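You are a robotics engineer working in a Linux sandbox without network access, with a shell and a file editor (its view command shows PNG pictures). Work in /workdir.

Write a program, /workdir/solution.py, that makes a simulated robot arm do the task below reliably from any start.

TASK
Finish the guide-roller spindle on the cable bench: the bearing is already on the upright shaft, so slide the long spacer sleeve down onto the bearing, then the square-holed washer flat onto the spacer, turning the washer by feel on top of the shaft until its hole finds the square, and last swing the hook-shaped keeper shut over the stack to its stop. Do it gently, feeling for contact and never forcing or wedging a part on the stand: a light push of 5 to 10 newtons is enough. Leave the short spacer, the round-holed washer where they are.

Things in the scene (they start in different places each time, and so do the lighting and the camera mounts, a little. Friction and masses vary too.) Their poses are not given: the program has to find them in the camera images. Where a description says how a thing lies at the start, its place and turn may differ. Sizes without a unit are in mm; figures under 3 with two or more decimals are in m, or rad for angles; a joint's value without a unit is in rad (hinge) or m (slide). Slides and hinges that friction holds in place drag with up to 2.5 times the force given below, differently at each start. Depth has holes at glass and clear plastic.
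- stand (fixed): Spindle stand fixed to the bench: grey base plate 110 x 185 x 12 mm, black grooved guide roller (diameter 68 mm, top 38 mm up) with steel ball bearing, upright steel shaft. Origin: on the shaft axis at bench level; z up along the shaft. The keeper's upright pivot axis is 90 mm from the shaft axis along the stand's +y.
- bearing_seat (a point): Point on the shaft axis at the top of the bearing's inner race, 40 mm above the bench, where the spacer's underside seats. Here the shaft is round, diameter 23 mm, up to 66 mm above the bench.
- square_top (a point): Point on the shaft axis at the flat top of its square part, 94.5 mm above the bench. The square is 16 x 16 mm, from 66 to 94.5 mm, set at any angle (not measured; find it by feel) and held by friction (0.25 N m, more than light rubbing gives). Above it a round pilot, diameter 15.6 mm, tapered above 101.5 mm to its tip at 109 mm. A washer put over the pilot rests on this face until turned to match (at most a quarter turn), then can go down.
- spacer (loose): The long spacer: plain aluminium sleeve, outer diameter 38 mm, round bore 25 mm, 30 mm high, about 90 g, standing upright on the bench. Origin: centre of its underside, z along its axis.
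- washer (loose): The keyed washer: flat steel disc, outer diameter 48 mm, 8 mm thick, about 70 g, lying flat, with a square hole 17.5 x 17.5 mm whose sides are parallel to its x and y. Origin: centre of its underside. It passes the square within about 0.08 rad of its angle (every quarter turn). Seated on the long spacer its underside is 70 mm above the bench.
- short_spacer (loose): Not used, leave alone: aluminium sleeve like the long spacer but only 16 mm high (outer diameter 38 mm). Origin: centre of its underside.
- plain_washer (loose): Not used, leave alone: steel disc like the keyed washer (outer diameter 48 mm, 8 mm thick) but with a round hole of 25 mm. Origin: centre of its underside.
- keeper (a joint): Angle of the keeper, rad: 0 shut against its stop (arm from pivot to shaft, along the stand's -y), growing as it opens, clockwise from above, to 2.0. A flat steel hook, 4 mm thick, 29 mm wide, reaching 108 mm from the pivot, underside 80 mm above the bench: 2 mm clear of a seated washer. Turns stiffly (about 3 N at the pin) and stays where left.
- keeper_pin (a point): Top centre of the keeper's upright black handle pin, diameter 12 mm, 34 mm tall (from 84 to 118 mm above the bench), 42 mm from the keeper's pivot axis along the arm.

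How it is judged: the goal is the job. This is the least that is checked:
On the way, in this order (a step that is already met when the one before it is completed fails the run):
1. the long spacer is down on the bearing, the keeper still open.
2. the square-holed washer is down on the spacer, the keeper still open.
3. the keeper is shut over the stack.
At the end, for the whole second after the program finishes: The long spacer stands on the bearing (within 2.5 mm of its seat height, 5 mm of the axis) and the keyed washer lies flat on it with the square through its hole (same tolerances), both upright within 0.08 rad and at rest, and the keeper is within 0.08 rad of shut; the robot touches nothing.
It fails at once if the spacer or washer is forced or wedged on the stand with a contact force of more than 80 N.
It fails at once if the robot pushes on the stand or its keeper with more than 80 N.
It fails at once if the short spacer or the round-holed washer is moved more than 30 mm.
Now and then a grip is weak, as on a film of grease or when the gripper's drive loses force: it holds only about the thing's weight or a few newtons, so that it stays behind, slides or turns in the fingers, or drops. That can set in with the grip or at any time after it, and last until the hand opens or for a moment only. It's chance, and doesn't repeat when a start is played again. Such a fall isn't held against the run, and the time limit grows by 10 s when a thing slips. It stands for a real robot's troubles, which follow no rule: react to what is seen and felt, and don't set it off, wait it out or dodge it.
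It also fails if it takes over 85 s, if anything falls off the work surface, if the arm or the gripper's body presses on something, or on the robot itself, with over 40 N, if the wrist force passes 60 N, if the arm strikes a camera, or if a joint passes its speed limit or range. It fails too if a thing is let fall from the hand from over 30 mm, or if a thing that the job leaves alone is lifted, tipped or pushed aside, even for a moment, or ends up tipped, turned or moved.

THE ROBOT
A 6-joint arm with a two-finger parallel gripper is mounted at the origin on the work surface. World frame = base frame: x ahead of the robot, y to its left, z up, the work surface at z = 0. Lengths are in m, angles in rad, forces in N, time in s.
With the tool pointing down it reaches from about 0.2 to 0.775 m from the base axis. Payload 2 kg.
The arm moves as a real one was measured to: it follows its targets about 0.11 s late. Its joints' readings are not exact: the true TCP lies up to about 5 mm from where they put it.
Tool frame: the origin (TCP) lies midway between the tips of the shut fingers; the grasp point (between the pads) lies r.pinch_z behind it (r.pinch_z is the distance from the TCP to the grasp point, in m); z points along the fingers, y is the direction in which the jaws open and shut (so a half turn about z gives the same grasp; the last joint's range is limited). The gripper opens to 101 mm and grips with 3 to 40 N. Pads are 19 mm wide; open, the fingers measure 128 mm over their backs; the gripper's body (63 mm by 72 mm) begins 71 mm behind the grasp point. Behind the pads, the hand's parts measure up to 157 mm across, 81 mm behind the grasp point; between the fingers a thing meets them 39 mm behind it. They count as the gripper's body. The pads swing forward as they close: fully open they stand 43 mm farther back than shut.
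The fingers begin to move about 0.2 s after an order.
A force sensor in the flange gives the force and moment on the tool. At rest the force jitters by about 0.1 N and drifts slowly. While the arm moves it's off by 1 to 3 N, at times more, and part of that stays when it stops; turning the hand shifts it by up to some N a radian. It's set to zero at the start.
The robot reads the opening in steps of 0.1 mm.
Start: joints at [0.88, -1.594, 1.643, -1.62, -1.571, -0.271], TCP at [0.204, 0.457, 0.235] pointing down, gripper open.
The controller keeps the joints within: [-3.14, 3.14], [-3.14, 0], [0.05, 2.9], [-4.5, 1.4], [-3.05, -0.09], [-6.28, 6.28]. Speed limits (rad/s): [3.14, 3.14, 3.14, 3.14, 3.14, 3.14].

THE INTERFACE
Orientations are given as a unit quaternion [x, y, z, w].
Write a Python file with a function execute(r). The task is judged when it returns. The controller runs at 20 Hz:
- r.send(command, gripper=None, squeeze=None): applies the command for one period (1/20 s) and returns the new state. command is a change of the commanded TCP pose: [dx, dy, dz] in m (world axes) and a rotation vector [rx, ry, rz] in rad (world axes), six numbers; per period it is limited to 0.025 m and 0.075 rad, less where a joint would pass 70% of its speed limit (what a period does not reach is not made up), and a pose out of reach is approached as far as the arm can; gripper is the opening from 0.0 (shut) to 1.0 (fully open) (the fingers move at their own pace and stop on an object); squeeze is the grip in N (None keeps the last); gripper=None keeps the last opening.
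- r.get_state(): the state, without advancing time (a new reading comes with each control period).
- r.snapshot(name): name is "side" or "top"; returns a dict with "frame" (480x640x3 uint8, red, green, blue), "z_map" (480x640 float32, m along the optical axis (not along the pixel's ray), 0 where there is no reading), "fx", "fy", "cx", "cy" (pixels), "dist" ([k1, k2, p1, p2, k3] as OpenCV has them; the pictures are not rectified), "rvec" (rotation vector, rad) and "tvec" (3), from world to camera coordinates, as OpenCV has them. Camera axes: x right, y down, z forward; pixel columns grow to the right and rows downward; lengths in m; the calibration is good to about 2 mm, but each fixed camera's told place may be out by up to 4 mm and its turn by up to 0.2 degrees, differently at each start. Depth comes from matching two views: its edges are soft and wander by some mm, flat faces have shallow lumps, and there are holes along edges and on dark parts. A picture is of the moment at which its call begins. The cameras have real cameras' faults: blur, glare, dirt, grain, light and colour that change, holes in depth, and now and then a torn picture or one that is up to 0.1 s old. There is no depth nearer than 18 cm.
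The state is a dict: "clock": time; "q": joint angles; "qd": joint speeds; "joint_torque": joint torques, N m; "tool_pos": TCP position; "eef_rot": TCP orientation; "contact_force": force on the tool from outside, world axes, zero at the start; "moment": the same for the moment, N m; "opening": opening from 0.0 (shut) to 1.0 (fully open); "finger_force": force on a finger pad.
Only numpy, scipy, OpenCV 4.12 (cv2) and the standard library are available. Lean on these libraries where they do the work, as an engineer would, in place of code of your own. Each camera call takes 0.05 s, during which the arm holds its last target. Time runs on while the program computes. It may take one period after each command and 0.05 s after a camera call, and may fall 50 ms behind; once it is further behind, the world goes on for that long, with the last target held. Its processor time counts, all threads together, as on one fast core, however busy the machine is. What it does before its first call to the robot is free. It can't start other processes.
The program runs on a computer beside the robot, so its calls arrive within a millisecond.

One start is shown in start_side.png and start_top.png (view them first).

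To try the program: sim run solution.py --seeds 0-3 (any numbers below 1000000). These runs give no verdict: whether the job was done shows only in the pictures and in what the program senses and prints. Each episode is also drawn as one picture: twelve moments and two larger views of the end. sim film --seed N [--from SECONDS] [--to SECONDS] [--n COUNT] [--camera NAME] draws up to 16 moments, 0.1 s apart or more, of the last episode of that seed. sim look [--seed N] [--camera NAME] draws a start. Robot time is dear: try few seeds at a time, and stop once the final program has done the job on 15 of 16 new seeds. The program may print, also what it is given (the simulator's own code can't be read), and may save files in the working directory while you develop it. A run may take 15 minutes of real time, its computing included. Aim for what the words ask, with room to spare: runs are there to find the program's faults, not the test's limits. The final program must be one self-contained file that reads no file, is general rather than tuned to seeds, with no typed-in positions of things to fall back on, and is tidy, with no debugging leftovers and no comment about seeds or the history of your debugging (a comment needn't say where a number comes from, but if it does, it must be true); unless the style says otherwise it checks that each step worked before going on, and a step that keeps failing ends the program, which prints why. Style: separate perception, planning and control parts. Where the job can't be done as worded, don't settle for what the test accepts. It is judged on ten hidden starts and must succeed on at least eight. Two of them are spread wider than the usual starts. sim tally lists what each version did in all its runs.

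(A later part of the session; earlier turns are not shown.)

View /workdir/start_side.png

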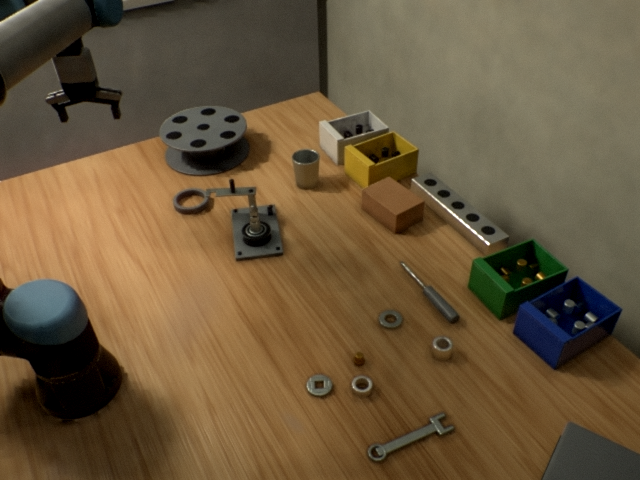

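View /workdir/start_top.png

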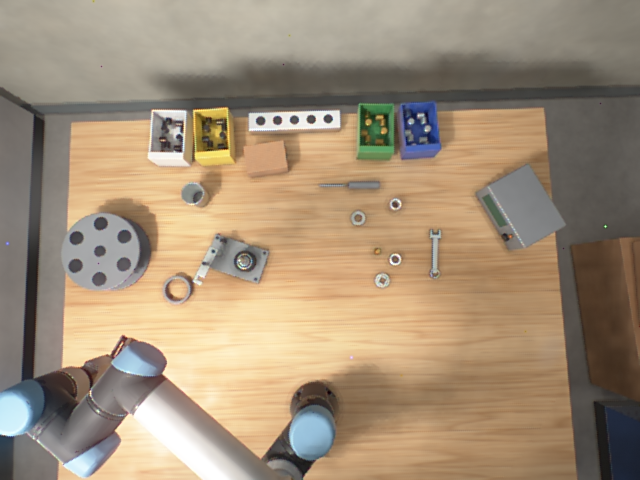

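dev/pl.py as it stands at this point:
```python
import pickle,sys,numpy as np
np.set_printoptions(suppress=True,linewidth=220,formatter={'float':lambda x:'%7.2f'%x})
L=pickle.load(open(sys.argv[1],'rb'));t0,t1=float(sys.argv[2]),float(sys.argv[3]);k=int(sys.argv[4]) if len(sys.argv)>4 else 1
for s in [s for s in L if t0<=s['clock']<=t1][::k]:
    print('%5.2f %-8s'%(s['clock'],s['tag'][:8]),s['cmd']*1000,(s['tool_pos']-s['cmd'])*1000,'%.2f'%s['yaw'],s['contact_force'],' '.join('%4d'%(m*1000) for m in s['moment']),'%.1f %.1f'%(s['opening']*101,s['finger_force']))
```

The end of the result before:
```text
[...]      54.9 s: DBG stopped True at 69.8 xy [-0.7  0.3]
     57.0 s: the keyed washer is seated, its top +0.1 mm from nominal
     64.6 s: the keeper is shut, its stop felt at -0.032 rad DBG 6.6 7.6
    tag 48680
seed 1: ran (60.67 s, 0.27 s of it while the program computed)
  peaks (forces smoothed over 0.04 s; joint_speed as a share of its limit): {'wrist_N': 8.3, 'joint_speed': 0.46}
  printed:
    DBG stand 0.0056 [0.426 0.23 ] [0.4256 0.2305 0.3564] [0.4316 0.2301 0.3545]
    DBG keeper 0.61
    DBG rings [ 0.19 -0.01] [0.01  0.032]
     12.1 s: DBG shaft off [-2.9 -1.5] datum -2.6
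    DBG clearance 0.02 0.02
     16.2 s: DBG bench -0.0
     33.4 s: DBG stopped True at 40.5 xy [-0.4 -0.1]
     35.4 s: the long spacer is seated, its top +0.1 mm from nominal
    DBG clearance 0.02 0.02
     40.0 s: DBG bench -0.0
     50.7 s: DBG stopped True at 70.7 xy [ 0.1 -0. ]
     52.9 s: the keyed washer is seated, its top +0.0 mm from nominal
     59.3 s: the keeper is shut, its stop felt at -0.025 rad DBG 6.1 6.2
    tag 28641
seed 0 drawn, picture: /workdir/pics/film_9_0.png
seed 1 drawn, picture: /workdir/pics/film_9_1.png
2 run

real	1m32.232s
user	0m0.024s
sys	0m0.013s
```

View /workdir/pics/film_9_0.png

```bash
cd /workdir; cat > dev/ph.py <<'E'
import pickle,sys,itertools,numpy as np
L=pickle.load(open(sys.argv[1],'rb'))
for k,g in itertools.groupby(L,lambda s:'<'.join([n for n in s['names'] if n not in('step','wait')][:2])):
    g=list(g);F=np.array([s['contact_force'] for s in g]);print('%5.1f %4.2f %-32s'%(g[0]['clock'],len(g)*.05,k),np.ptp(F,axis=0).round(1),'%.1f %.1f'%(g[-1]['opening']*101,g[-1]['finger_force']))
E
python3 dev/ph.py data/log48680.pkl; python3 dev/pl.py data/log48680.pkl 46 55 2;  python3 dev/pl.py data/log28641.pkl 23 34 3
```

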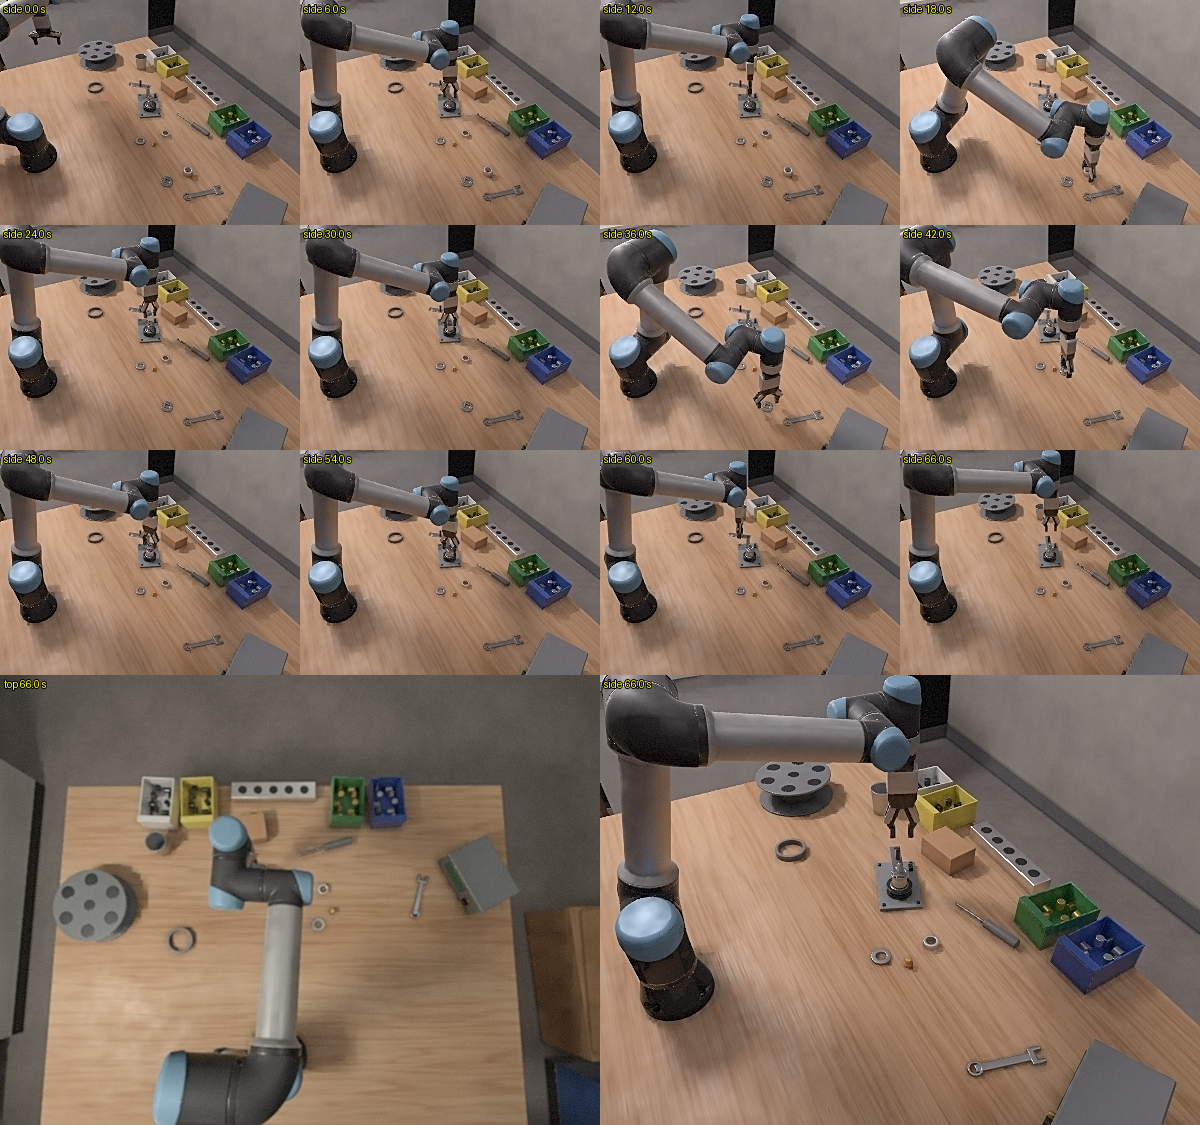

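```text
  0.8 0.05 set_jaws<feel_shaft              [0. 0. 0.] 101.0 0.0
  0.8 2.00 move<travel                      [4.3 4.1 3.5] 50.0 0.0
  2.9 0.25 travel<feel_shaft                [0.9 1.2 0.6] 50.0 0.0
  3.1 0.30 tare<centre_jaws                 [0.2 0.4 0.7] 50.0 0.0
  3.4 0.50 close_jaws<centre_jaws           [6.2 1.8 4.8] 29.7 2.9
  3.9 1.80 centre_jaws<feel_shaft           [5.9 2.6 3.6] 21.2 3.3
  5.7 0.40 set_jaws<feel_shaft              [0.5 1.3 1.9] 45.0 0.0
  6.1 1.30 move<feel_shaft                  [10.7  8.2  4.4] 45.9 0.0
  7.4 0.30 tare<centre_jaws                 [0.7 0.6 1.1] 45.9 0.0
  7.7 0.50 close_jaws<centre_jaws           [4.6 4.5 5.3] 26.9 3.0
  8.2 1.50 centre_jaws<feel_shaft           [3.7 4.7 2.4] 21.3 3.2
  9.7 0.30 set_jaws<feel_shaft              [0.6 0.4 3.3] 29.8 0.0
 10.0 0.30 move<feel_shaft                  [2.  1.8 2.4] 29.9 0.0
 10.3 0.45 set_jaws<feel_shaft              [0.7 1.  1.5] 1.3 0.0
 10.8 0.20 tare<touch_down                  [0.4 0.1 0.3] 1.0 0.0
 10.9 3.15 touch_down<feel_shaft            [3.  1.5 4.7] 1.0 1.7
 14.1 0.05 set_jaws<fetch                   [0. 0. 0.] 1.0 0.0
 14.2 2.35 move<travel                      [2.7 8.8 3.6] 51.9 0.0
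 16.5 0.25 travel<fetch                     [0.8 0.5 1. ] 51.9 0.0
 16.8 0.20 tare<touch_down                  [0.4 0.2 0.2] 51.9 0.0
 16.9 1.30 touch_down<fetch                 [1.2 1.6 4. ] 52.1 1.5
 18.2 0.20 move<fetch                       [1.9 0.7 0.9] 51.9 0.0
 18.4 0.45 close_jaws<fetch                 [0.8 1.5 1.8] 36.3 4.9
 18.9 0.35 set_jaws<fetch                   [0.4 0.5 0.5] 51.8 0.0
 19.2 1.50 move<fetch                       [ 9.9 10.9  3.3] 51.9 0.0
 20.8 0.45 close_jaws<fetch                 [0.8 1.2 3.3] 35.6 24.9
 21.2 2.20 move<travel                      [4.3 6.5 4.4] 35.6 24.5
 23.4 0.25 travel<fetch                     [0.8 0.6 1.1] 35.6 24.5
 23.6 0.05 seat<first_try                   [0. 0. 0.] 36.1 11.8
 23.7 0.15 tare<seat                        [0.4 0.2 0.4] 36.1 11.8
 23.9 7.65 slide_down<seat                  [2.6 2.  6.4] 36.1 12.2
 31.5 0.05 check_seated<seat                [0. 0. 0.] 36.1 12.2
 31.6 0.30 set_jaws<check_seated            [0.9 0.5 1.7] 45.7 0.0
 31.9 0.20 move<check_seated                [1.5 1.  1.6] 45.9 0.0
 32.0 0.35 set_jaws<check_seated            [0.8 0.8 1.9] 28.7 0.0
 32.4 0.20 tare<touch_down                  [0.2 0.4 0.3] 28.0 0.0
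 32.6 0.95 touch_down<check_seated          [1.5 1.  3.2] 28.0 1.3
 33.5 0.05 set_jaws<fetch                   [0. 0. 0.] 28.0 0.0
 33.6 2.60 move<travel                      [4.7 5.7 6. ] 62.0 0.0
 36.2 0.25 travel<fetch                     [0.7 0.6 0.5] 62.0 0.0
 36.5 0.20 tare<touch_down                  [0.1 0.3 0.1] 62.0 0.0
 36.6 1.20 touch_down<fetch                 [1.5 1.7 3.6] 62.0 1.3
 37.9 0.15 move<fetch                       [1.1 1.3 1.1] 62.0 0.0
 38.0 0.45 close_jaws<fetch                 [0.8 1.2 3.2] 48.2 5.0
 38.5 0.35 set_jaws<fetch                   [0.4 0.3 2.8] 61.9 0.0
 38.8 1.65 move<fetch                       [10.8 10.2  3.3] 62.0 0.0
 40.5 0.45 close_jaws<fetch                 [0.8 1.5 9.6] 45.9 23.4
 40.9 2.40 move<travel                      [5.2 6.  5.3] 46.4 10.9
 43.3 0.25 travel<fetch                     [0.9 1.8 0.7] 46.4 10.9
 43.5 0.05 seat<first_try                   [0. 0. 0.] 46.4 10.8
 43.6 0.15 tare<seat                        [0.  0.2 0.1] 46.4 10.8
 43.8 2.70 slide_down<seat                  [2.  2.1 5.9] 46.4 10.4
 46.5 1.95 turn_until_drop<seat             [4.1 6.4 6. ] 46.4 10.1
 48.4 6.55 slide_down<seat                  [2.2 2.1 5.1] 46.4 10.5
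 55.0 0.05 check_seated<seat                [0. 0. 0.] 46.4 10.5
 55.0 0.30 set_jaws<check_seated            [0.8 1.4 2.1] 55.8 0.0
 55.3 0.20 move<check_seated                [0.3 0.6 1.9] 56.0 0.0
 55.5 0.45 set_jaws<check_seated            [0.3 0.5 2.1] 28.1 0.0
 56.0 0.20 tare<touch_down                  [0.2 0.4 0.1] 28.0 0.0
 56.1 0.95 touch_down<check_seated          [2.  0.9 3.8] 28.0 1.2
 57.1 0.05 set_jaws<shut_keeper             [0. 0. 0.] 28.0 0.0
 57.1 1.90 move<travel                      [14.   4.7  4. ] 32.0 0.0
 59.0 0.25 travel<shut_keeper               [0.6 0.8 0.4] 32.0 0.0
 59.3 0.15 tare<shut_keeper                 [0.5 0.3 0.3] 32.0 0.0
 59.5 4.50 shut_keeper<attempt              [12.  16.5 10.7] 32.0 0.0
 64.0 0.55 move<shut_keeper                 [2.  1.4 3.5] 32.0 0.0
 64.5 0.15 shut_keeper<attempt              [0.5 0.9 0.8] 32.0 0.0
46.00 slide_do [ 574.92   57.78   84.99] [   0.10   -0.01    0.28] -1.31 [   6.85   -7.91    1.44] -253 -250  -95 46.4 10.3
46.10 slide_do [ 574.92   57.78   84.94] [   0.13   -0.01    0.29] -1.31 [   6.03   -7.99    3.18] -247  -67  -94 46.4 10.4
46.20 slide_do [ 574.90   57.78   84.91] [   0.16    0.00    0.30] -1.31 [   6.21   -8.08    3.38] -250   -9  -92 46.4 10.4
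46.30 slide_do [ 574.87   57.78   84.89] [   0.18   -0.01    0.32] -1.31 [   6.21   -7.92    3.40] -247  -18  -97 46.4 10.4
46.40 slide_do [ 574.85   57.78   84.87] [   0.19    0.01    0.32] -1.31 [   6.25   -7.89    3.72] -255  -26  -96 46.4 10.4
46.50 turn_unt [ 574.83   57.78   84.85] [   0.25   -0.01    0.37] -1.26 [   6.44   -7.85    2.75] -246 -202 -103 46.4 10.4
46.60 turn_unt [ 574.83   57.78   84.82] [   0.25   -0.00    0.37] -1.22 [   7.68   -7.97    4.75] -213 -252 -101 46.4 10.4
46.70 turn_unt [ 574.83   57.78   84.82] [   0.27   -0.00    0.37] -1.18 [   6.60   -6.53    3.64] -192 -243 -100 46.4 10.5
46.80 turn_unt [ 574.83   57.78   84.80] [   0.27   -0.01    0.39] -1.13 [   7.06   -6.36    4.73] -176 -268 -102 46.4 10.5
46.90 turn_unt [ 574.83   57.79   84.79] [   0.28   -0.02    0.39] -1.09 [   6.78   -5.90    4.29] -167 -227  -86 46.4 10.5
47.00 turn_unt [ 574.83   57.79   84.77] [   0.28   -0.00    0.42] -1.04 [   6.54   -5.35    3.71] -145 -230  -89 46.4 10.5
47.10 turn_unt [ 574.83   57.80   84.75] [   0.30   -0.02    0.44] -1.00 [   6.49   -4.68    4.99] -106 -231  -78 46.4 10.5
47.20 turn_unt [ 574.83   57.81   84.76] [   0.29   -0.01    0.41] -0.96 [   5.98   -4.81    3.64] -100 -188  -75 46.4 10.5
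47.30 turn_unt [ 574.83   57.83   84.74] [   0.32   -0.05    0.44] -0.91 [   6.04   -4.63    4.87] -104 -195  -68 46.4 10.5
47.40 turn_unt [ 574.83   57.85   84.73] [   0.31   -0.02    0.44] -0.87 [   6.38   -4.37    4.27] -108 -200  -73 46.4 10.5
47.50 turn_unt [ 574.83   57.86   84.73] [   0.31   -0.02    0.44] -0.82 [   6.26   -4.45    3.99]  -96 -227  -68 46.4 10.5
47.60 turn_unt [ 574.83   57.88   84.71] [   0.31   -0.04    0.44] -0.78 [   5.94   -3.94    3.73]  -68 -197  -59 46.4 10.5
47.70 turn_unt [ 574.82   57.90   84.69] [   0.32   -0.04    0.44] -0.74 [   4.70   -3.73    4.91]  -61 -163  -54 46.4 10.5
47.80 turn_unt [ 574.82   57.93   84.68] [   0.30   -0.03    0.43] -0.69 [   5.49   -3.45    4.05]  -56 -182  -58 46.4 10.5
47.90 turn_unt [ 574.81   57.95   84.67] [   0.30   -0.02    0.43] -0.65 [   6.41   -1.89    4.04]   -6 -196  -54 46.4 10.5
48.00 turn_unt [ 574.81   57.99   84.66] [   0.29   -0.03    0.40] -0.60 [   5.24   -2.17    3.79]   -5 -184  -57 46.4 10.5
48.10 turn_unt [ 574.80   58.02   84.64] [   0.26   -0.03    0.38] -0.56 [   4.12   -2.05    2.14]   38 -134  -24 46.4 10.4
48.20 turn_unt [ 574.79   58.06   84.60] [   0.21    0.01    0.32] -0.52 [   4.39   -1.53    3.19]   45  -94  -25 46.4 10.4
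48.30 turn_unt [ 574.77   58.10   84.57] [   0.18   -0.02    0.29] -0.47 [   3.64   -1.95    1.66]  -12  -80  -25 46.4 10.2
48.40 slide_do [ 574.76   58.12   84.39] [  -0.04   -0.06    0.15] -0.45 [   4.32   -0.77   -1.30] -145 -113  -19 46.4 10.1
48.50 slide_do [ 574.75   58.13   84.09] [  -0.04   -0.03    0.23] -0.45 [   3.63   -1.93   -0.26] -104 -114  -23 46.4 10.1
48.60 slide_do [ 574.73   58.15   83.72] [  -0.05   -0.02    0.31] -0.45 [   3.63   -1.99   -0.71] -107 -113  -16 46.4 10.1
48.70 slide_do [ 574.72   58.16   82.98] [  -0.03   -0.03    0.64] -0.45 [   3.80   -1.33   -0.47] -110 -128  -26 46.4 10.1
48.80 slide_do [ 574.71   58.17   81.62] [  -0.03   -0.06    1.23] -0.45 [   3.71   -1.26   -0.62] -152 -125  -21 46.4 10.1
48.90 slide_do [ 574.71   58.18   80.02] [  -0.02   -0.06    1.52] -0.45 [   3.54   -1.55   -0.46] -182 -129  -16 46.4 10.1
49.00 slide_do [ 574.70   58.19   78.42] [  -0.05   -0.06    1.54] -0.45 [   3.99   -2.31   -0.10] -229 -129  -37 46.4 10.1
49.10 slide_do [ 574.69   58.19   76.82] [  -0.05   -0.06    1.55] -0.45 [   3.36   -2.58   -0.25] -262 -120  -19 46.4 10.1
49.20 slide_do [ 574.69   58.19   75.22] [  -0.03   -0.08    1.56] -0.45 [   2.50   -1.48   -0.14] -247  -93  -15 46.4 10.1
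49.30 slide_do [ 574.68   58.19   73.62] [  -0.05   -0.08    1.55] -0.45 [   3.70   -2.08   -0.09] -269  -99  -16 46.4 10.1
49.40 slide_do [ 574.67   58.19   72.02] [  -0.04   -0.10    1.55] -0.45 [   3.73   -2.44   -0.41] -260 -128  -19 46.4 10.1
49.50 slide_do [ 574.67   58.19   70.42] [  -0.04   -0.09    1.55] -0.45 [   3.48   -2.54   -0.90] -269 -121  -15 46.4 10.1
49.60 slide_do [ 574.66   58.19   68.82] [  -0.05   -0.08    1.56] -0.45 [   3.66   -1.41   -0.72] -274 -135  -20 46.4 10.1
49.70 slide_do [ 574.66   58.19   67.22] [  -0.04   -0.08    1.55] -0.45 [   3.81   -2.41   -0.49] -259 -124  -27 46.4 10.1
49.80 slide_do [ 574.66   58.19   65.62] [  -0.04   -0.11    1.55] -0.45 [   3.68   -2.28   -0.59] -259 -120  -22 46.4 10.1
49.90 slide_do [ 574.65   58.18   64.02] [  -0.04   -0.10    1.56] -0.45 [   3.63   -2.81   -0.58] -297 -129  -16 46.4 10.1
50.00 slide_do [ 574.65   58.18   62.42] [  -0.04   -0.08    1.57] -0.45 [   3.84   -2.39   -0.24] -271 -129  -26 46.4 10.1
50.10 slide_do [ 574.64   58.18   62.12] [  -0.09   -0.08    0.48] -0.45 [   4.68   -1.74   -0.95] -272 -157  -29 46.4 10.1
50.20 slide_do [ 574.64   58.18   61.82] [  -0.07   -0.10    0.26] -0.45 [   3.73   -1.87   -1.07] -263 -137  -20 46.4 10.1
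50.30 slide_do [ 574.64   58.18   61.52] [  -0.05   -0.09    0.25] -0.45 [   3.99   -2.07   -1.03] -251 -129  -15 46.4 10.1
50.40 slide_do [ 574.64   58.18   61.22] [  -0.05   -0.09    0.23] -0.45 [   4.16   -1.68   -0.81] -257 -141  -22 46.4 10.1
50.50 slide_do [ 574.63   58.18   60.92] [  -0.05   -0.08    0.26] -0.45 [   3.54   -2.00   -0.65] -255 -135  -19 46.4 10.1
50.60 slide_do [ 574.63   58.18   60.62] [  -0.02   -0.08    0.29] -0.45 [   3.35   -1.77    1.21] -216   16  -22 46.4 10.3
50.70 slide_do [ 574.59   58.19   60.88] [   0.09   -0.10    0.03] -0.45 [   3.65   -1.83    0.77] -226  -89  -23 46.4 10.3
50.80 slide_do [ 574.59   58.19   60.80] [   0.07   -0.10    0.12] -0.45 [   3.93   -2.00    0.02] -240 -219  -23 46.4 10.2
50.90 slide_do [ 574.59   58.19   60.55] [   0.09   -0.09    0.32] -0.45 [   3.25   -2.05    1.52] -196    1  -24 46.4 10.4
51.00 slide_do [ 574.55   58.20   60.85] [   0.13   -0.09    0.05] -0.45 [   3.69   -2.03    0.92] -226 -120  -34 46.4 10.3
51.10 slide_do [ 574.54   58.20   60.77] [   0.09   -0.10    0.14] -0.45 [   3.93   -2.01    0.03] -239 -236  -18 46.4 10.2
51.20 slide_do [ 574.54   58.20   60.52] [   0.10   -0.09    0.36] -0.45 [   3.33   -2.12    1.68] -207  -17  -22 46.4 10.4
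51.30 slide_do [ 574.51   58.21   60.87] [   0.15   -0.10    0.05] -0.45 [   3.72   -1.77    0.80] -233 -151  -28 46.4 10.3
51.40 slide_do [ 574.51   58.21   60.78] [   0.09   -0.09    0.14] -0.45 [   3.82   -2.06    0.03] -235 -233  -29 46.4 10.2
51.50 slide_do [ 574.51   58.21   60.53] [   0.09   -0.09    0.34] -0.45 [   3.42   -1.75    1.63] -199  -17  -22 46.4 10.4
51.60 slide_do [ 574.47   58.21   60.85] [   0.13   -0.09    0.03] -0.45 [   4.00   -1.78    0.63] -227 -150  -22 46.4 10.3
51.70 slide_do [ 574.47   58.21   60.77] [   0.11   -0.09    0.15] -0.45 [   4.11   -1.99    0.28] -248 -240  -23 46.4 10.2
51.80 slide_do [ 574.47   58.21   60.52] [   0.11   -0.09    0.35] -0.45 [   3.68   -2.04    1.81] -230  -48  -27 46.4 10.4
51.90 slide_do [ 574.44   58.22   60.85] [   0.15   -0.11    0.04] -0.45 [   3.64   -2.07    0.46] -239 -145  -22 46.4 10.3
52.00 slide_do [ 574.44   58.22   60.77] [   0.10   -0.10    0.14] -0.45 [   4.25   -2.09    0.30] -268 -241  -22 46.4 10.2
52.10 slide_do [ 574.44   58.22   60.52] [   0.12   -0.12    0.37] -0.45 [   3.62   -2.11    1.41] -237  -28  -29 46.4 10.4
52.20 slide_do [ 574.40   58.22   60.87] [   0.15   -0.10    0.03] -0.45 [   3.68   -2.20   -0.18] -271 -168  -18 46.4 10.3
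52.30 slide_do [ 574.40   58.22   60.79] [   0.10   -0.12    0.14] -0.45 [   3.97   -2.64   -0.64] -301 -232  -18 46.4 10.2
52.40 slide_do [ 574.40   58.22   60.54] [   0.10   -0.11    0.34] -0.45 [   3.26   -2.32    0.91] -256  -24  -18 46.4 10.4
52.50 slide_do [ 574.36   58.22   60.84] [   0.19   -0.09   -0.02] -0.45 [   2.77   -2.43    3.19] -210  204  -15 46.4 10.6
52.60 slide_do [ 574.33   58.22   60.80] [   0.15   -0.11    0.11] -0.45 [   4.09   -2.59   -0.59] -295 -255  -23 46.4 10.3
52.70 slide_do [ 574.33   58.22   60.64] [   0.14   -0.11    0.27] -0.45 [   3.89   -2.62    0.06] -301 -226  -23 46.4 10.3
52.80 slide_do [ 574.32   58.22   60.34] [   0.17   -0.11    0.50] -0.45 [   3.13   -2.35    2.45] -243  150   -7 46.4 10.5
52.90 slide_do [ 574.26   58.22   60.83] [   0.23   -0.11    0.07] -0.45 [   4.12   -2.79    0.49] -289 -202  -30 46.4 10.3
53.00 slide_do [ 574.26   58.22   60.75] [   0.13   -0.12    0.16] -0.45 [   4.34   -2.45   -0.13] -311 -268  -31 46.4 10.3
53.10 slide_do [ 574.27   58.22   60.50] [   0.13   -0.12    0.36] -0.45 [   3.57   -2.26    1.59] -278  -78  -22 46.4 10.4
53.20 slide_do [ 574.24   58.22   60.84] [   0.15   -0.12    0.04] -0.45 [   4.16   -2.71    0.40] -309 -187  -23 46.4 10.3
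53.30 slide_do [ 574.24   58.22   60.75] [   0.11   -0.12    0.16] -0.45 [   4.66   -2.56   -0.08] -325 -275  -32 46.4 10.2
53.40 slide_do [ 574.24   58.21   60.50] [   0.13   -0.14    0.37] -0.45 [   3.97   -2.55    1.28] -287  -68  -20 46.4 10.4
53.50 slide_do [ 574.21   58.21   60.86] [   0.15   -0.13    0.05] -0.45 [   3.95   -2.41    0.31] -316 -180  -23 46.4 10.3
53.60 slide_do [ 574.21   58.21   60.78] [   0.09   -0.13    0.13] -0.45 [   4.52   -2.41   -0.19] -332 -268  -19 46.4 10.2
53.70 slide_do [ 574.21   58.21   60.53] [   0.11   -0.13    0.35] -0.45 [   3.88   -2.48    1.42] -321  -52  -18 46.4 10.4
53.80 slide_do [ 574.18   58.20   60.86] [   0.14   -0.13    0.04] -0.45 [   3.93   -2.53    0.32] -335 -158  -20 46.4 10.3
53.90 slide_do [ 574.18   58.19   60.78] [   0.11   -0.13    0.15] -0.45 [   4.25   -2.89    0.06] -357 -265  -23 46.4 10.2
54.00 slide_do [ 574.18   58.18   60.53] [   0.10   -0.13    0.34] -0.45 [   3.73   -2.61    1.28] -322  -38  -11 46.4 10.4
54.10 slide_do [ 574.15   58.18   60.85] [   0.13   -0.13    0.04] -0.45 [   4.09   -2.55    0.59] -337 -157  -26 46.4 10.3
54.20 slide_do [ 574.15   58.17   60.76] [   0.11   -0.15    0.16] -0.45 [   4.51   -2.79    0.34] -348 -265  -25 46.4 10.2
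54.30 slide_do [ 574.15   58.16   60.63] [   0.11   -0.13    0.24] -0.45 [   3.82   -2.62    1.89] -316  -59  -21 46.4 10.4
54.40 slide_do [ 574.12   58.16   60.59] [   0.16   -0.14    0.27] -0.45 [   3.30   -2.50    2.95] -275   74  -22 46.4 10.4
54.50 slide_do [ 574.08   58.15   60.56] [   0.20   -0.13    0.29] -0.45 [   3.47   -2.19    2.99] -268   76  -21 46.4 10.5
54.60 slide_do [ 574.04   58.15   60.53] [   0.22   -0.12    0.32] -0.45 [   3.39   -2.32    3.22] -258   30  -18 46.4 10.5
54.70 slide_do [ 574.01   58.15   60.51] [   0.24   -0.12    0.34] -0.45 [   3.62   -2.51    3.34] -256  -27  -12 46.4 10.5
54.80 slide_do [ 573.99   58.15   60.48] [   0.25   -0.12    0.35] -0.45 [   3.53   -2.36    3.60] -242  -41  -32 46.4 10.5
54.90 slide_do [ 573.97   58.15   60.46] [   0.28   -0.12    0.38] -0.45 [   3.70   -2.00    3.77] -232  -58  -20 46.4 10.5
55.00 set_jaws [ 573.97   58.15   60.66] [   0.24   -0.12    0.19] -0.45 [   4.13   -2.18    2.00] -264 -258  -31 46.4 10.4
23.02 slide_do [ 425.73  228.83  103.62] [  -0.10   -0.02    0.31] 0.26 [   1.31    2.51   -0.27]   27    6   -3 37.4 14.3
23.17 slide_do [ 425.73  228.83  103.17] [  -0.09   -0.03    0.22] 0.26 [   1.29    2.11   -0.10]   30  -11    4 37.4 14.3
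23.32 slide_do [ 425.73  228.83  102.72] [  -0.08   -0.02    0.23] 0.26 [   1.34    1.95   -0.20]   39  -11   -4 37.4 14.3
23.47 slide_do [ 425.73  228.83  102.27] [  -0.08   -0.03    0.22] 0.26 [   1.59    2.05   -0.06]   33    7  -14 37.4 14.3
23.62 slide_do [ 425.73  228.83  101.82] [  -0.08   -0.01    0.22] 0.26 [   1.60    2.13   -0.24]   28  -11   -5 37.4 14.3
23.77 slide_do [ 425.73  228.83  101.37] [  -0.08   -0.03    0.21] 0.26 [   1.85    1.97   -0.54]   21    6  -10 37.4 14.3
23.92 slide_do [ 425.73  228.83  100.92] [  -0.08   -0.02    0.22] 0.26 [   1.71    1.54   -0.75]   26  -10  -11 37.4 14.3
24.07 slide_do [ 425.73  228.83  100.23] [  -0.08   -0.02    0.41] 0.26 [   1.62    1.73   -1.05]   15   -5  -18 37.4 14.3
24.22 slide_do [ 425.73  228.83   98.44] [  -0.06   -0.01    1.20] 0.26 [   1.23    2.18   -0.47]   27   -1  -23 37.4 14.3
24.37 slide_do [ 425.73  228.83   96.04] [  -0.06   -0.02    1.53] 0.26 [   1.27    2.01   -1.03]   16    4   -1 37.4 14.3
24.52 slide_do [ 425.73  228.83   93.64] [  -0.08   -0.02    1.53] 0.26 [   2.03    2.11   -1.40]   22    0  -12 37.4 14.3
24.67 slide_do [ 425.73  228.83   91.24] [  -0.06   -0.03    1.54] 0.26 [   1.71    2.08   -0.73]   25   -5   -7 37.4 14.3
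24.82 slide_do [ 425.73  228.83   88.84] [  -0.08   -0.03    1.53] 0.26 [   1.29    1.67   -0.81]   21    9   -4 37.4 14.3
24.97 slide_do [ 425.73  228.83   86.44] [  -0.08   -0.02    1.53] 0.26 [   1.74    1.64   -1.50]   22    7   -6 37.4 14.3
25.12 slide_do [ 425.73  228.83   84.04] [  -0.08   -0.03    1.52] 0.26 [   2.22    1.73   -0.27]   33   -2  -20 37.4 14.3
25.27 slide_do [ 425.73  228.83   81.64] [  -0.08   -0.01    1.53] 0.26 [   1.71    1.96   -0.15]   27   -8   -7 37.4 14.3
25.42 slide_do [ 425.73  228.83   79.24] [  -0.09   -0.02    1.53] 0.26 [   0.91    1.67   -0.36]   22    0   -5 37.4 14.3
25.57 slide_do [ 425.73  228.83   76.84] [  -0.08   -0.02    1.53] 0.26 [   1.52    1.80   -0.92]   19    5   -5 37.4 14.3
25.72 slide_do [ 425.73  228.83   75.09] [  -0.08   -0.02    0.91] 0.26 [   2.30    1.87   -1.21]   28  -13  -18 37.4 14.3
25.87 slide_do [ 425.73  228.83   74.64] [  -0.10   -0.03    0.24] 0.26 [   1.62    2.31   -0.85]   20   -3   -7 37.4 14.3
26.02 slide_do [ 425.73  228.83   74.19] [  -0.10   -0.02    0.21] 0.26 [   1.84    1.74   -0.84]   21    3  -10 37.4 14.3
26.17 slide_do [ 425.73  228.83   73.74] [  -0.08   -0.02    0.22] 0.26 [   1.32    1.70   -0.97]   22  -14   -7 37.4 14.3
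26.32 slide_do [ 425.73  228.83   73.29] [  -0.08   -0.02    0.22] 0.26 [   2.12    1.61   -1.00]   12   -3  -18 37.4 14.3
26.47 slide_do [ 425.73  228.83   72.84] [  -0.10   -0.02    0.21] 0.26 [   1.54    1.59   -1.37]   10    1  -12 37.4 14.3
26.62 slide_do [ 425.73  228.83   72.39] [  -0.08   -0.02    0.22] 0.26 [   1.86    1.39   -1.25]   18   -5   -7 37.4 14.3
26.77 slide_do [ 425.73  228.83   71.71] [  -0.07   -0.02    0.43] 0.26 [   1.55    0.98   -0.39]   16  -17  -12 37.4 14.3
26.92 slide_do [ 425.73  228.83   69.91] [  -0.07   -0.02    1.20] 0.26 [   1.46    1.44   -0.70]   14   -3   -2 37.4 14.3
27.07 slide_do [ 425.73  228.83   67.51] [  -0.08   -0.02    1.53] 0.26 [   1.54    1.56   -0.40]   22   -4  -13 37.4 14.3
27.22 slide_do [ 425.73  228.83   65.11] [  -0.09   -0.02    1.52] 0.26 [   1.80    0.87   -0.90]   17    0  -20 37.4 14.3
27.37 slide_do [ 425.73  228.83   62.71] [  -0.07   -0.02    1.54] 0.26 [   1.11    1.65   -0.89]   16    0   -7 37.4 14.3
27.52 slide_do [ 425.73  228.83   60.31] [  -0.09   -0.03    1.52] 0.26 [   1.20    1.21   -0.56]   18   -4  -11 37.4 14.3
27.67 slide_do [ 425.73  228.83   57.91] [  -0.08   -0.04    1.53] 0.26 [   1.55    1.27   -0.18]   30   -2   -1 37.4 14.3
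27.82 slide_do [ 425.73  228.83   55.51] [  -0.08   -0.03    1.53] 0.26 [   1.29    1.82   -0.09]   29   -2  -14 37.4 14.3
27.97 slide_do [ 425.73  228.83   53.11] [  -0.10   -0.03    1.53] 0.26 [   1.43    2.30   -0.77]   21   -6   -6 37.4 14.3
28.12 slide_do [ 425.73  228.83   50.71] [  -0.09   -0.02    1.53] 0.26 [   2.10    1.78   -0.53]   12   -4  -19 37.4 14.3
28.27 slide_do [ 425.73  228.83   48.96] [  -0.09   -0.02    0.91] 0.26 [   1.83    1.15   -0.88]   26   -8  -27 37.4 14.3
28.42 slide_do [ 425.73  228.83   48.51] [  -0.09   -0.04    0.25] 0.26 [   1.97    0.82   -0.85]   26  -10  -23 37.4 14.3
28.57 slide_do [ 425.73  228.83   48.06] [  -0.06    0.01    0.26] 0.26 [   1.21    0.77    1.43]   12  179  -31 37.4 14.5
28.72 slide_do [ 425.67  228.81   48.27] [   0.16    0.04    0.04] 0.26 [   1.41    1.03    2.15]  -10  124  -15 37.4 14.5
28.87 slide_do [ 425.67  228.81   48.16] [   0.11    0.02    0.17] 0.26 [   2.21    1.12    0.98]   49  -83  -15 37.4 14.5
29.02 slide_do [ 425.66  228.81   48.28] [   0.16    0.04   -0.04] 0.26 [   1.04    1.02    4.53]  -66  373  -24 37.4 14.7
29.17 slide_do [ 425.63  228.80   48.18] [   0.11    0.01    0.14] 0.26 [   2.50    1.77    0.76]   31 -100  -17 37.4 14.4
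29.32 slide_do [ 425.62  228.80   48.29] [   0.14    0.05   -0.04] 0.26 [   1.24    1.45    4.04]  -46  312  -19 37.4 14.7
29.47 slide_do [ 425.60  228.80   48.19] [   0.10    0.03    0.14] 0.26 [   2.20    1.70    0.56]   31  -90  -21 37.4 14.4
29.62 slide_do [ 425.60  228.80   48.29] [   0.14    0.01   -0.04] 0.26 [   1.04    1.33    4.04]  -46  314  -20 37.4 14.7
29.77 slide_do [ 425.57  228.79   48.19] [   0.10    0.01    0.13] 0.26 [   2.11    1.73    0.61]   40  -96  -21 37.4 14.4
29.92 slide_do [ 425.57  228.79   48.28] [   0.14    0.02   -0.02] 0.26 [   1.15    1.18    4.22]  -59  332  -24 37.4 14.7
30.07 slide_do [ 425.54  228.78   48.18] [   0.11    0.02    0.15] 0.26 [   1.99    1.46    0.85]   44 -102  -11 37.4 14.4
30.22 slide_do [ 425.54  228.78   48.28] [   0.15    0.02   -0.02] 0.26 [   0.84    1.53    4.11]  -57  333  -15 37.4 14.7
30.37 slide_do [ 425.52  228.78   48.19] [   0.10    0.03    0.15] 0.26 [   2.05    1.78    0.77]   44  -93  -16 37.4 14.4
30.52 slide_do [ 425.51  228.78   48.30] [   0.14    0.02   -0.06] 0.26 [   1.10    1.78    3.87]  -50  321   -9 37.4 14.7
30.67 slide_do [ 425.49  228.77   48.20] [   0.11    0.02    0.15] 0.26 [   2.17    2.17    0.35]   41  -92  -12 37.4 14.4
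30.82 slide_do [ 425.48  228.77   47.80] [   0.15    0.04    0.46] 0.26 [   0.75    1.66    4.47]  -90  400  -25 37.4 14.7
30.97 slide_do [ 425.41  228.75   48.23] [   0.16    0.03    0.08] 0.26 [   2.41    1.99    0.56]   29  -95  -14 37.4 14.4
31.12 slide_do [ 425.42  228.75   48.05] [   0.11    0.03    0.26] 0.26 [   1.98    1.85    1.56]   20  -13  -15 37.4 14.5
31.27 slide_do [ 425.38  228.74   48.26] [   0.18    0.03    0.05] 0.26 [   1.73    1.75    2.03]    0   69  -12 37.4 14.5
31.42 slide_do [ 425.38  228.74   48.14] [   0.11    0.01    0.17] 0.26 [   2.28    1.72    1.20]   47  -79  -15 37.4 14.5
31.57 slide_do [ 425.37  228.74   48.26] [   0.17    0.02   -0.02] 0.26 [   0.52    1.12    4.64]  -72  389  -10 37.4 14.7
31.72 slide_do [ 425.34  228.73   48.17] [   0.13    0.01    0.16] 0.26 [   1.65    1.56    0.73]   39 -103  -24 37.4 14.5
31.87 slide_do [ 425.34  228.73   48.29] [   0.17    0.05   -0.02] 0.26 [   0.35    1.56    4.43]  -57  307    2 37.4 14.7
32.02 slide_do [ 425.32  228.72   48.19] [   0.10    0.01    0.13] 0.26 [   1.66    2.10    0.62]   26 -101   -4 37.4 14.4
32.17 slide_do [ 425.31  228.72   48.30] [   0.15    0.02   -0.04] 0.26 [   0.43    1.90    4.27]  -53  315    0 37.4 14.7
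32.32 slide_do [ 425.29  228.72   48.20] [   0.07    0.01    0.12] 0.26 [   1.23    1.53    0.82]   28 -102    4 37.4 14.4
32.47 slide_do [ 425.29  228.72   48.29] [   0.14    0.02   -0.03] 0.26 [   0.23    1.66    4.43]  -50  328  -10 37.4 14.7
32.62 slide_do [ 425.26  228.71   48.19] [   0.10    0.02    0.15] 0.26 [   1.05    1.81    0.82]   44  -95    0 37.4 14.4
32.77 slide_do [ 425.26  228.71   48.27] [   0.14    0.03   -0.02] 0.26 [  -0.29    1.55    4.55]  -36  326   -8 37.4 14.7
32.92 slide_do [ 425.23  228.70   48.21] [   0.12    0.01    0.12] 0.26 [   1.31    1.56    1.18]   41  -91    0 37.4 14.4
33.07 slide_do [ 425.23  228.70   48.02] [   0.13    0.03    0.25] 0.26 [   0.35    1.70    3.54]   -8  165    3 37.4 14.6
33.22 slide_do [ 425.18  228.69   47.98] [   0.20    0.04    0.27] 0.26 [  -0.17    1.38    4.79]  -58  339   -5 37.4 14.7
33.37 slide_do [ 425.11  228.67   47.95] [   0.26    0.05    0.29] 0.26 [   0.16    1.31    4.77]  -27  210    0 37.4 14.7
33.52 set_jaws [ 425.11  228.67   48.15] [   0.23    0.03    0.16] 0.26 [   1.08    1.70    1.85]   55 -147    8 37.4 14.5
33.67 set_jaws [ 425.11  228.67   48.15] [   0.03   -0.01    0.05] 0.26 [   0.66    1.35    0.09]   19   13    7 42.4 0.0
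33.82 move     [ 425.43  228.75   57.84] [  -0.49   -0.13   -8.33] 0.26 [   1.09    1.79   -1.64]    8   23   -5 45.9 0.0
33.97 set_jaws [ 425.73  228.83   67.21] [  -0.03    0.00   -4.34] 0.26 [   2.41    0.62    0.20]   -4  -14  -20 45.9 0.0
```

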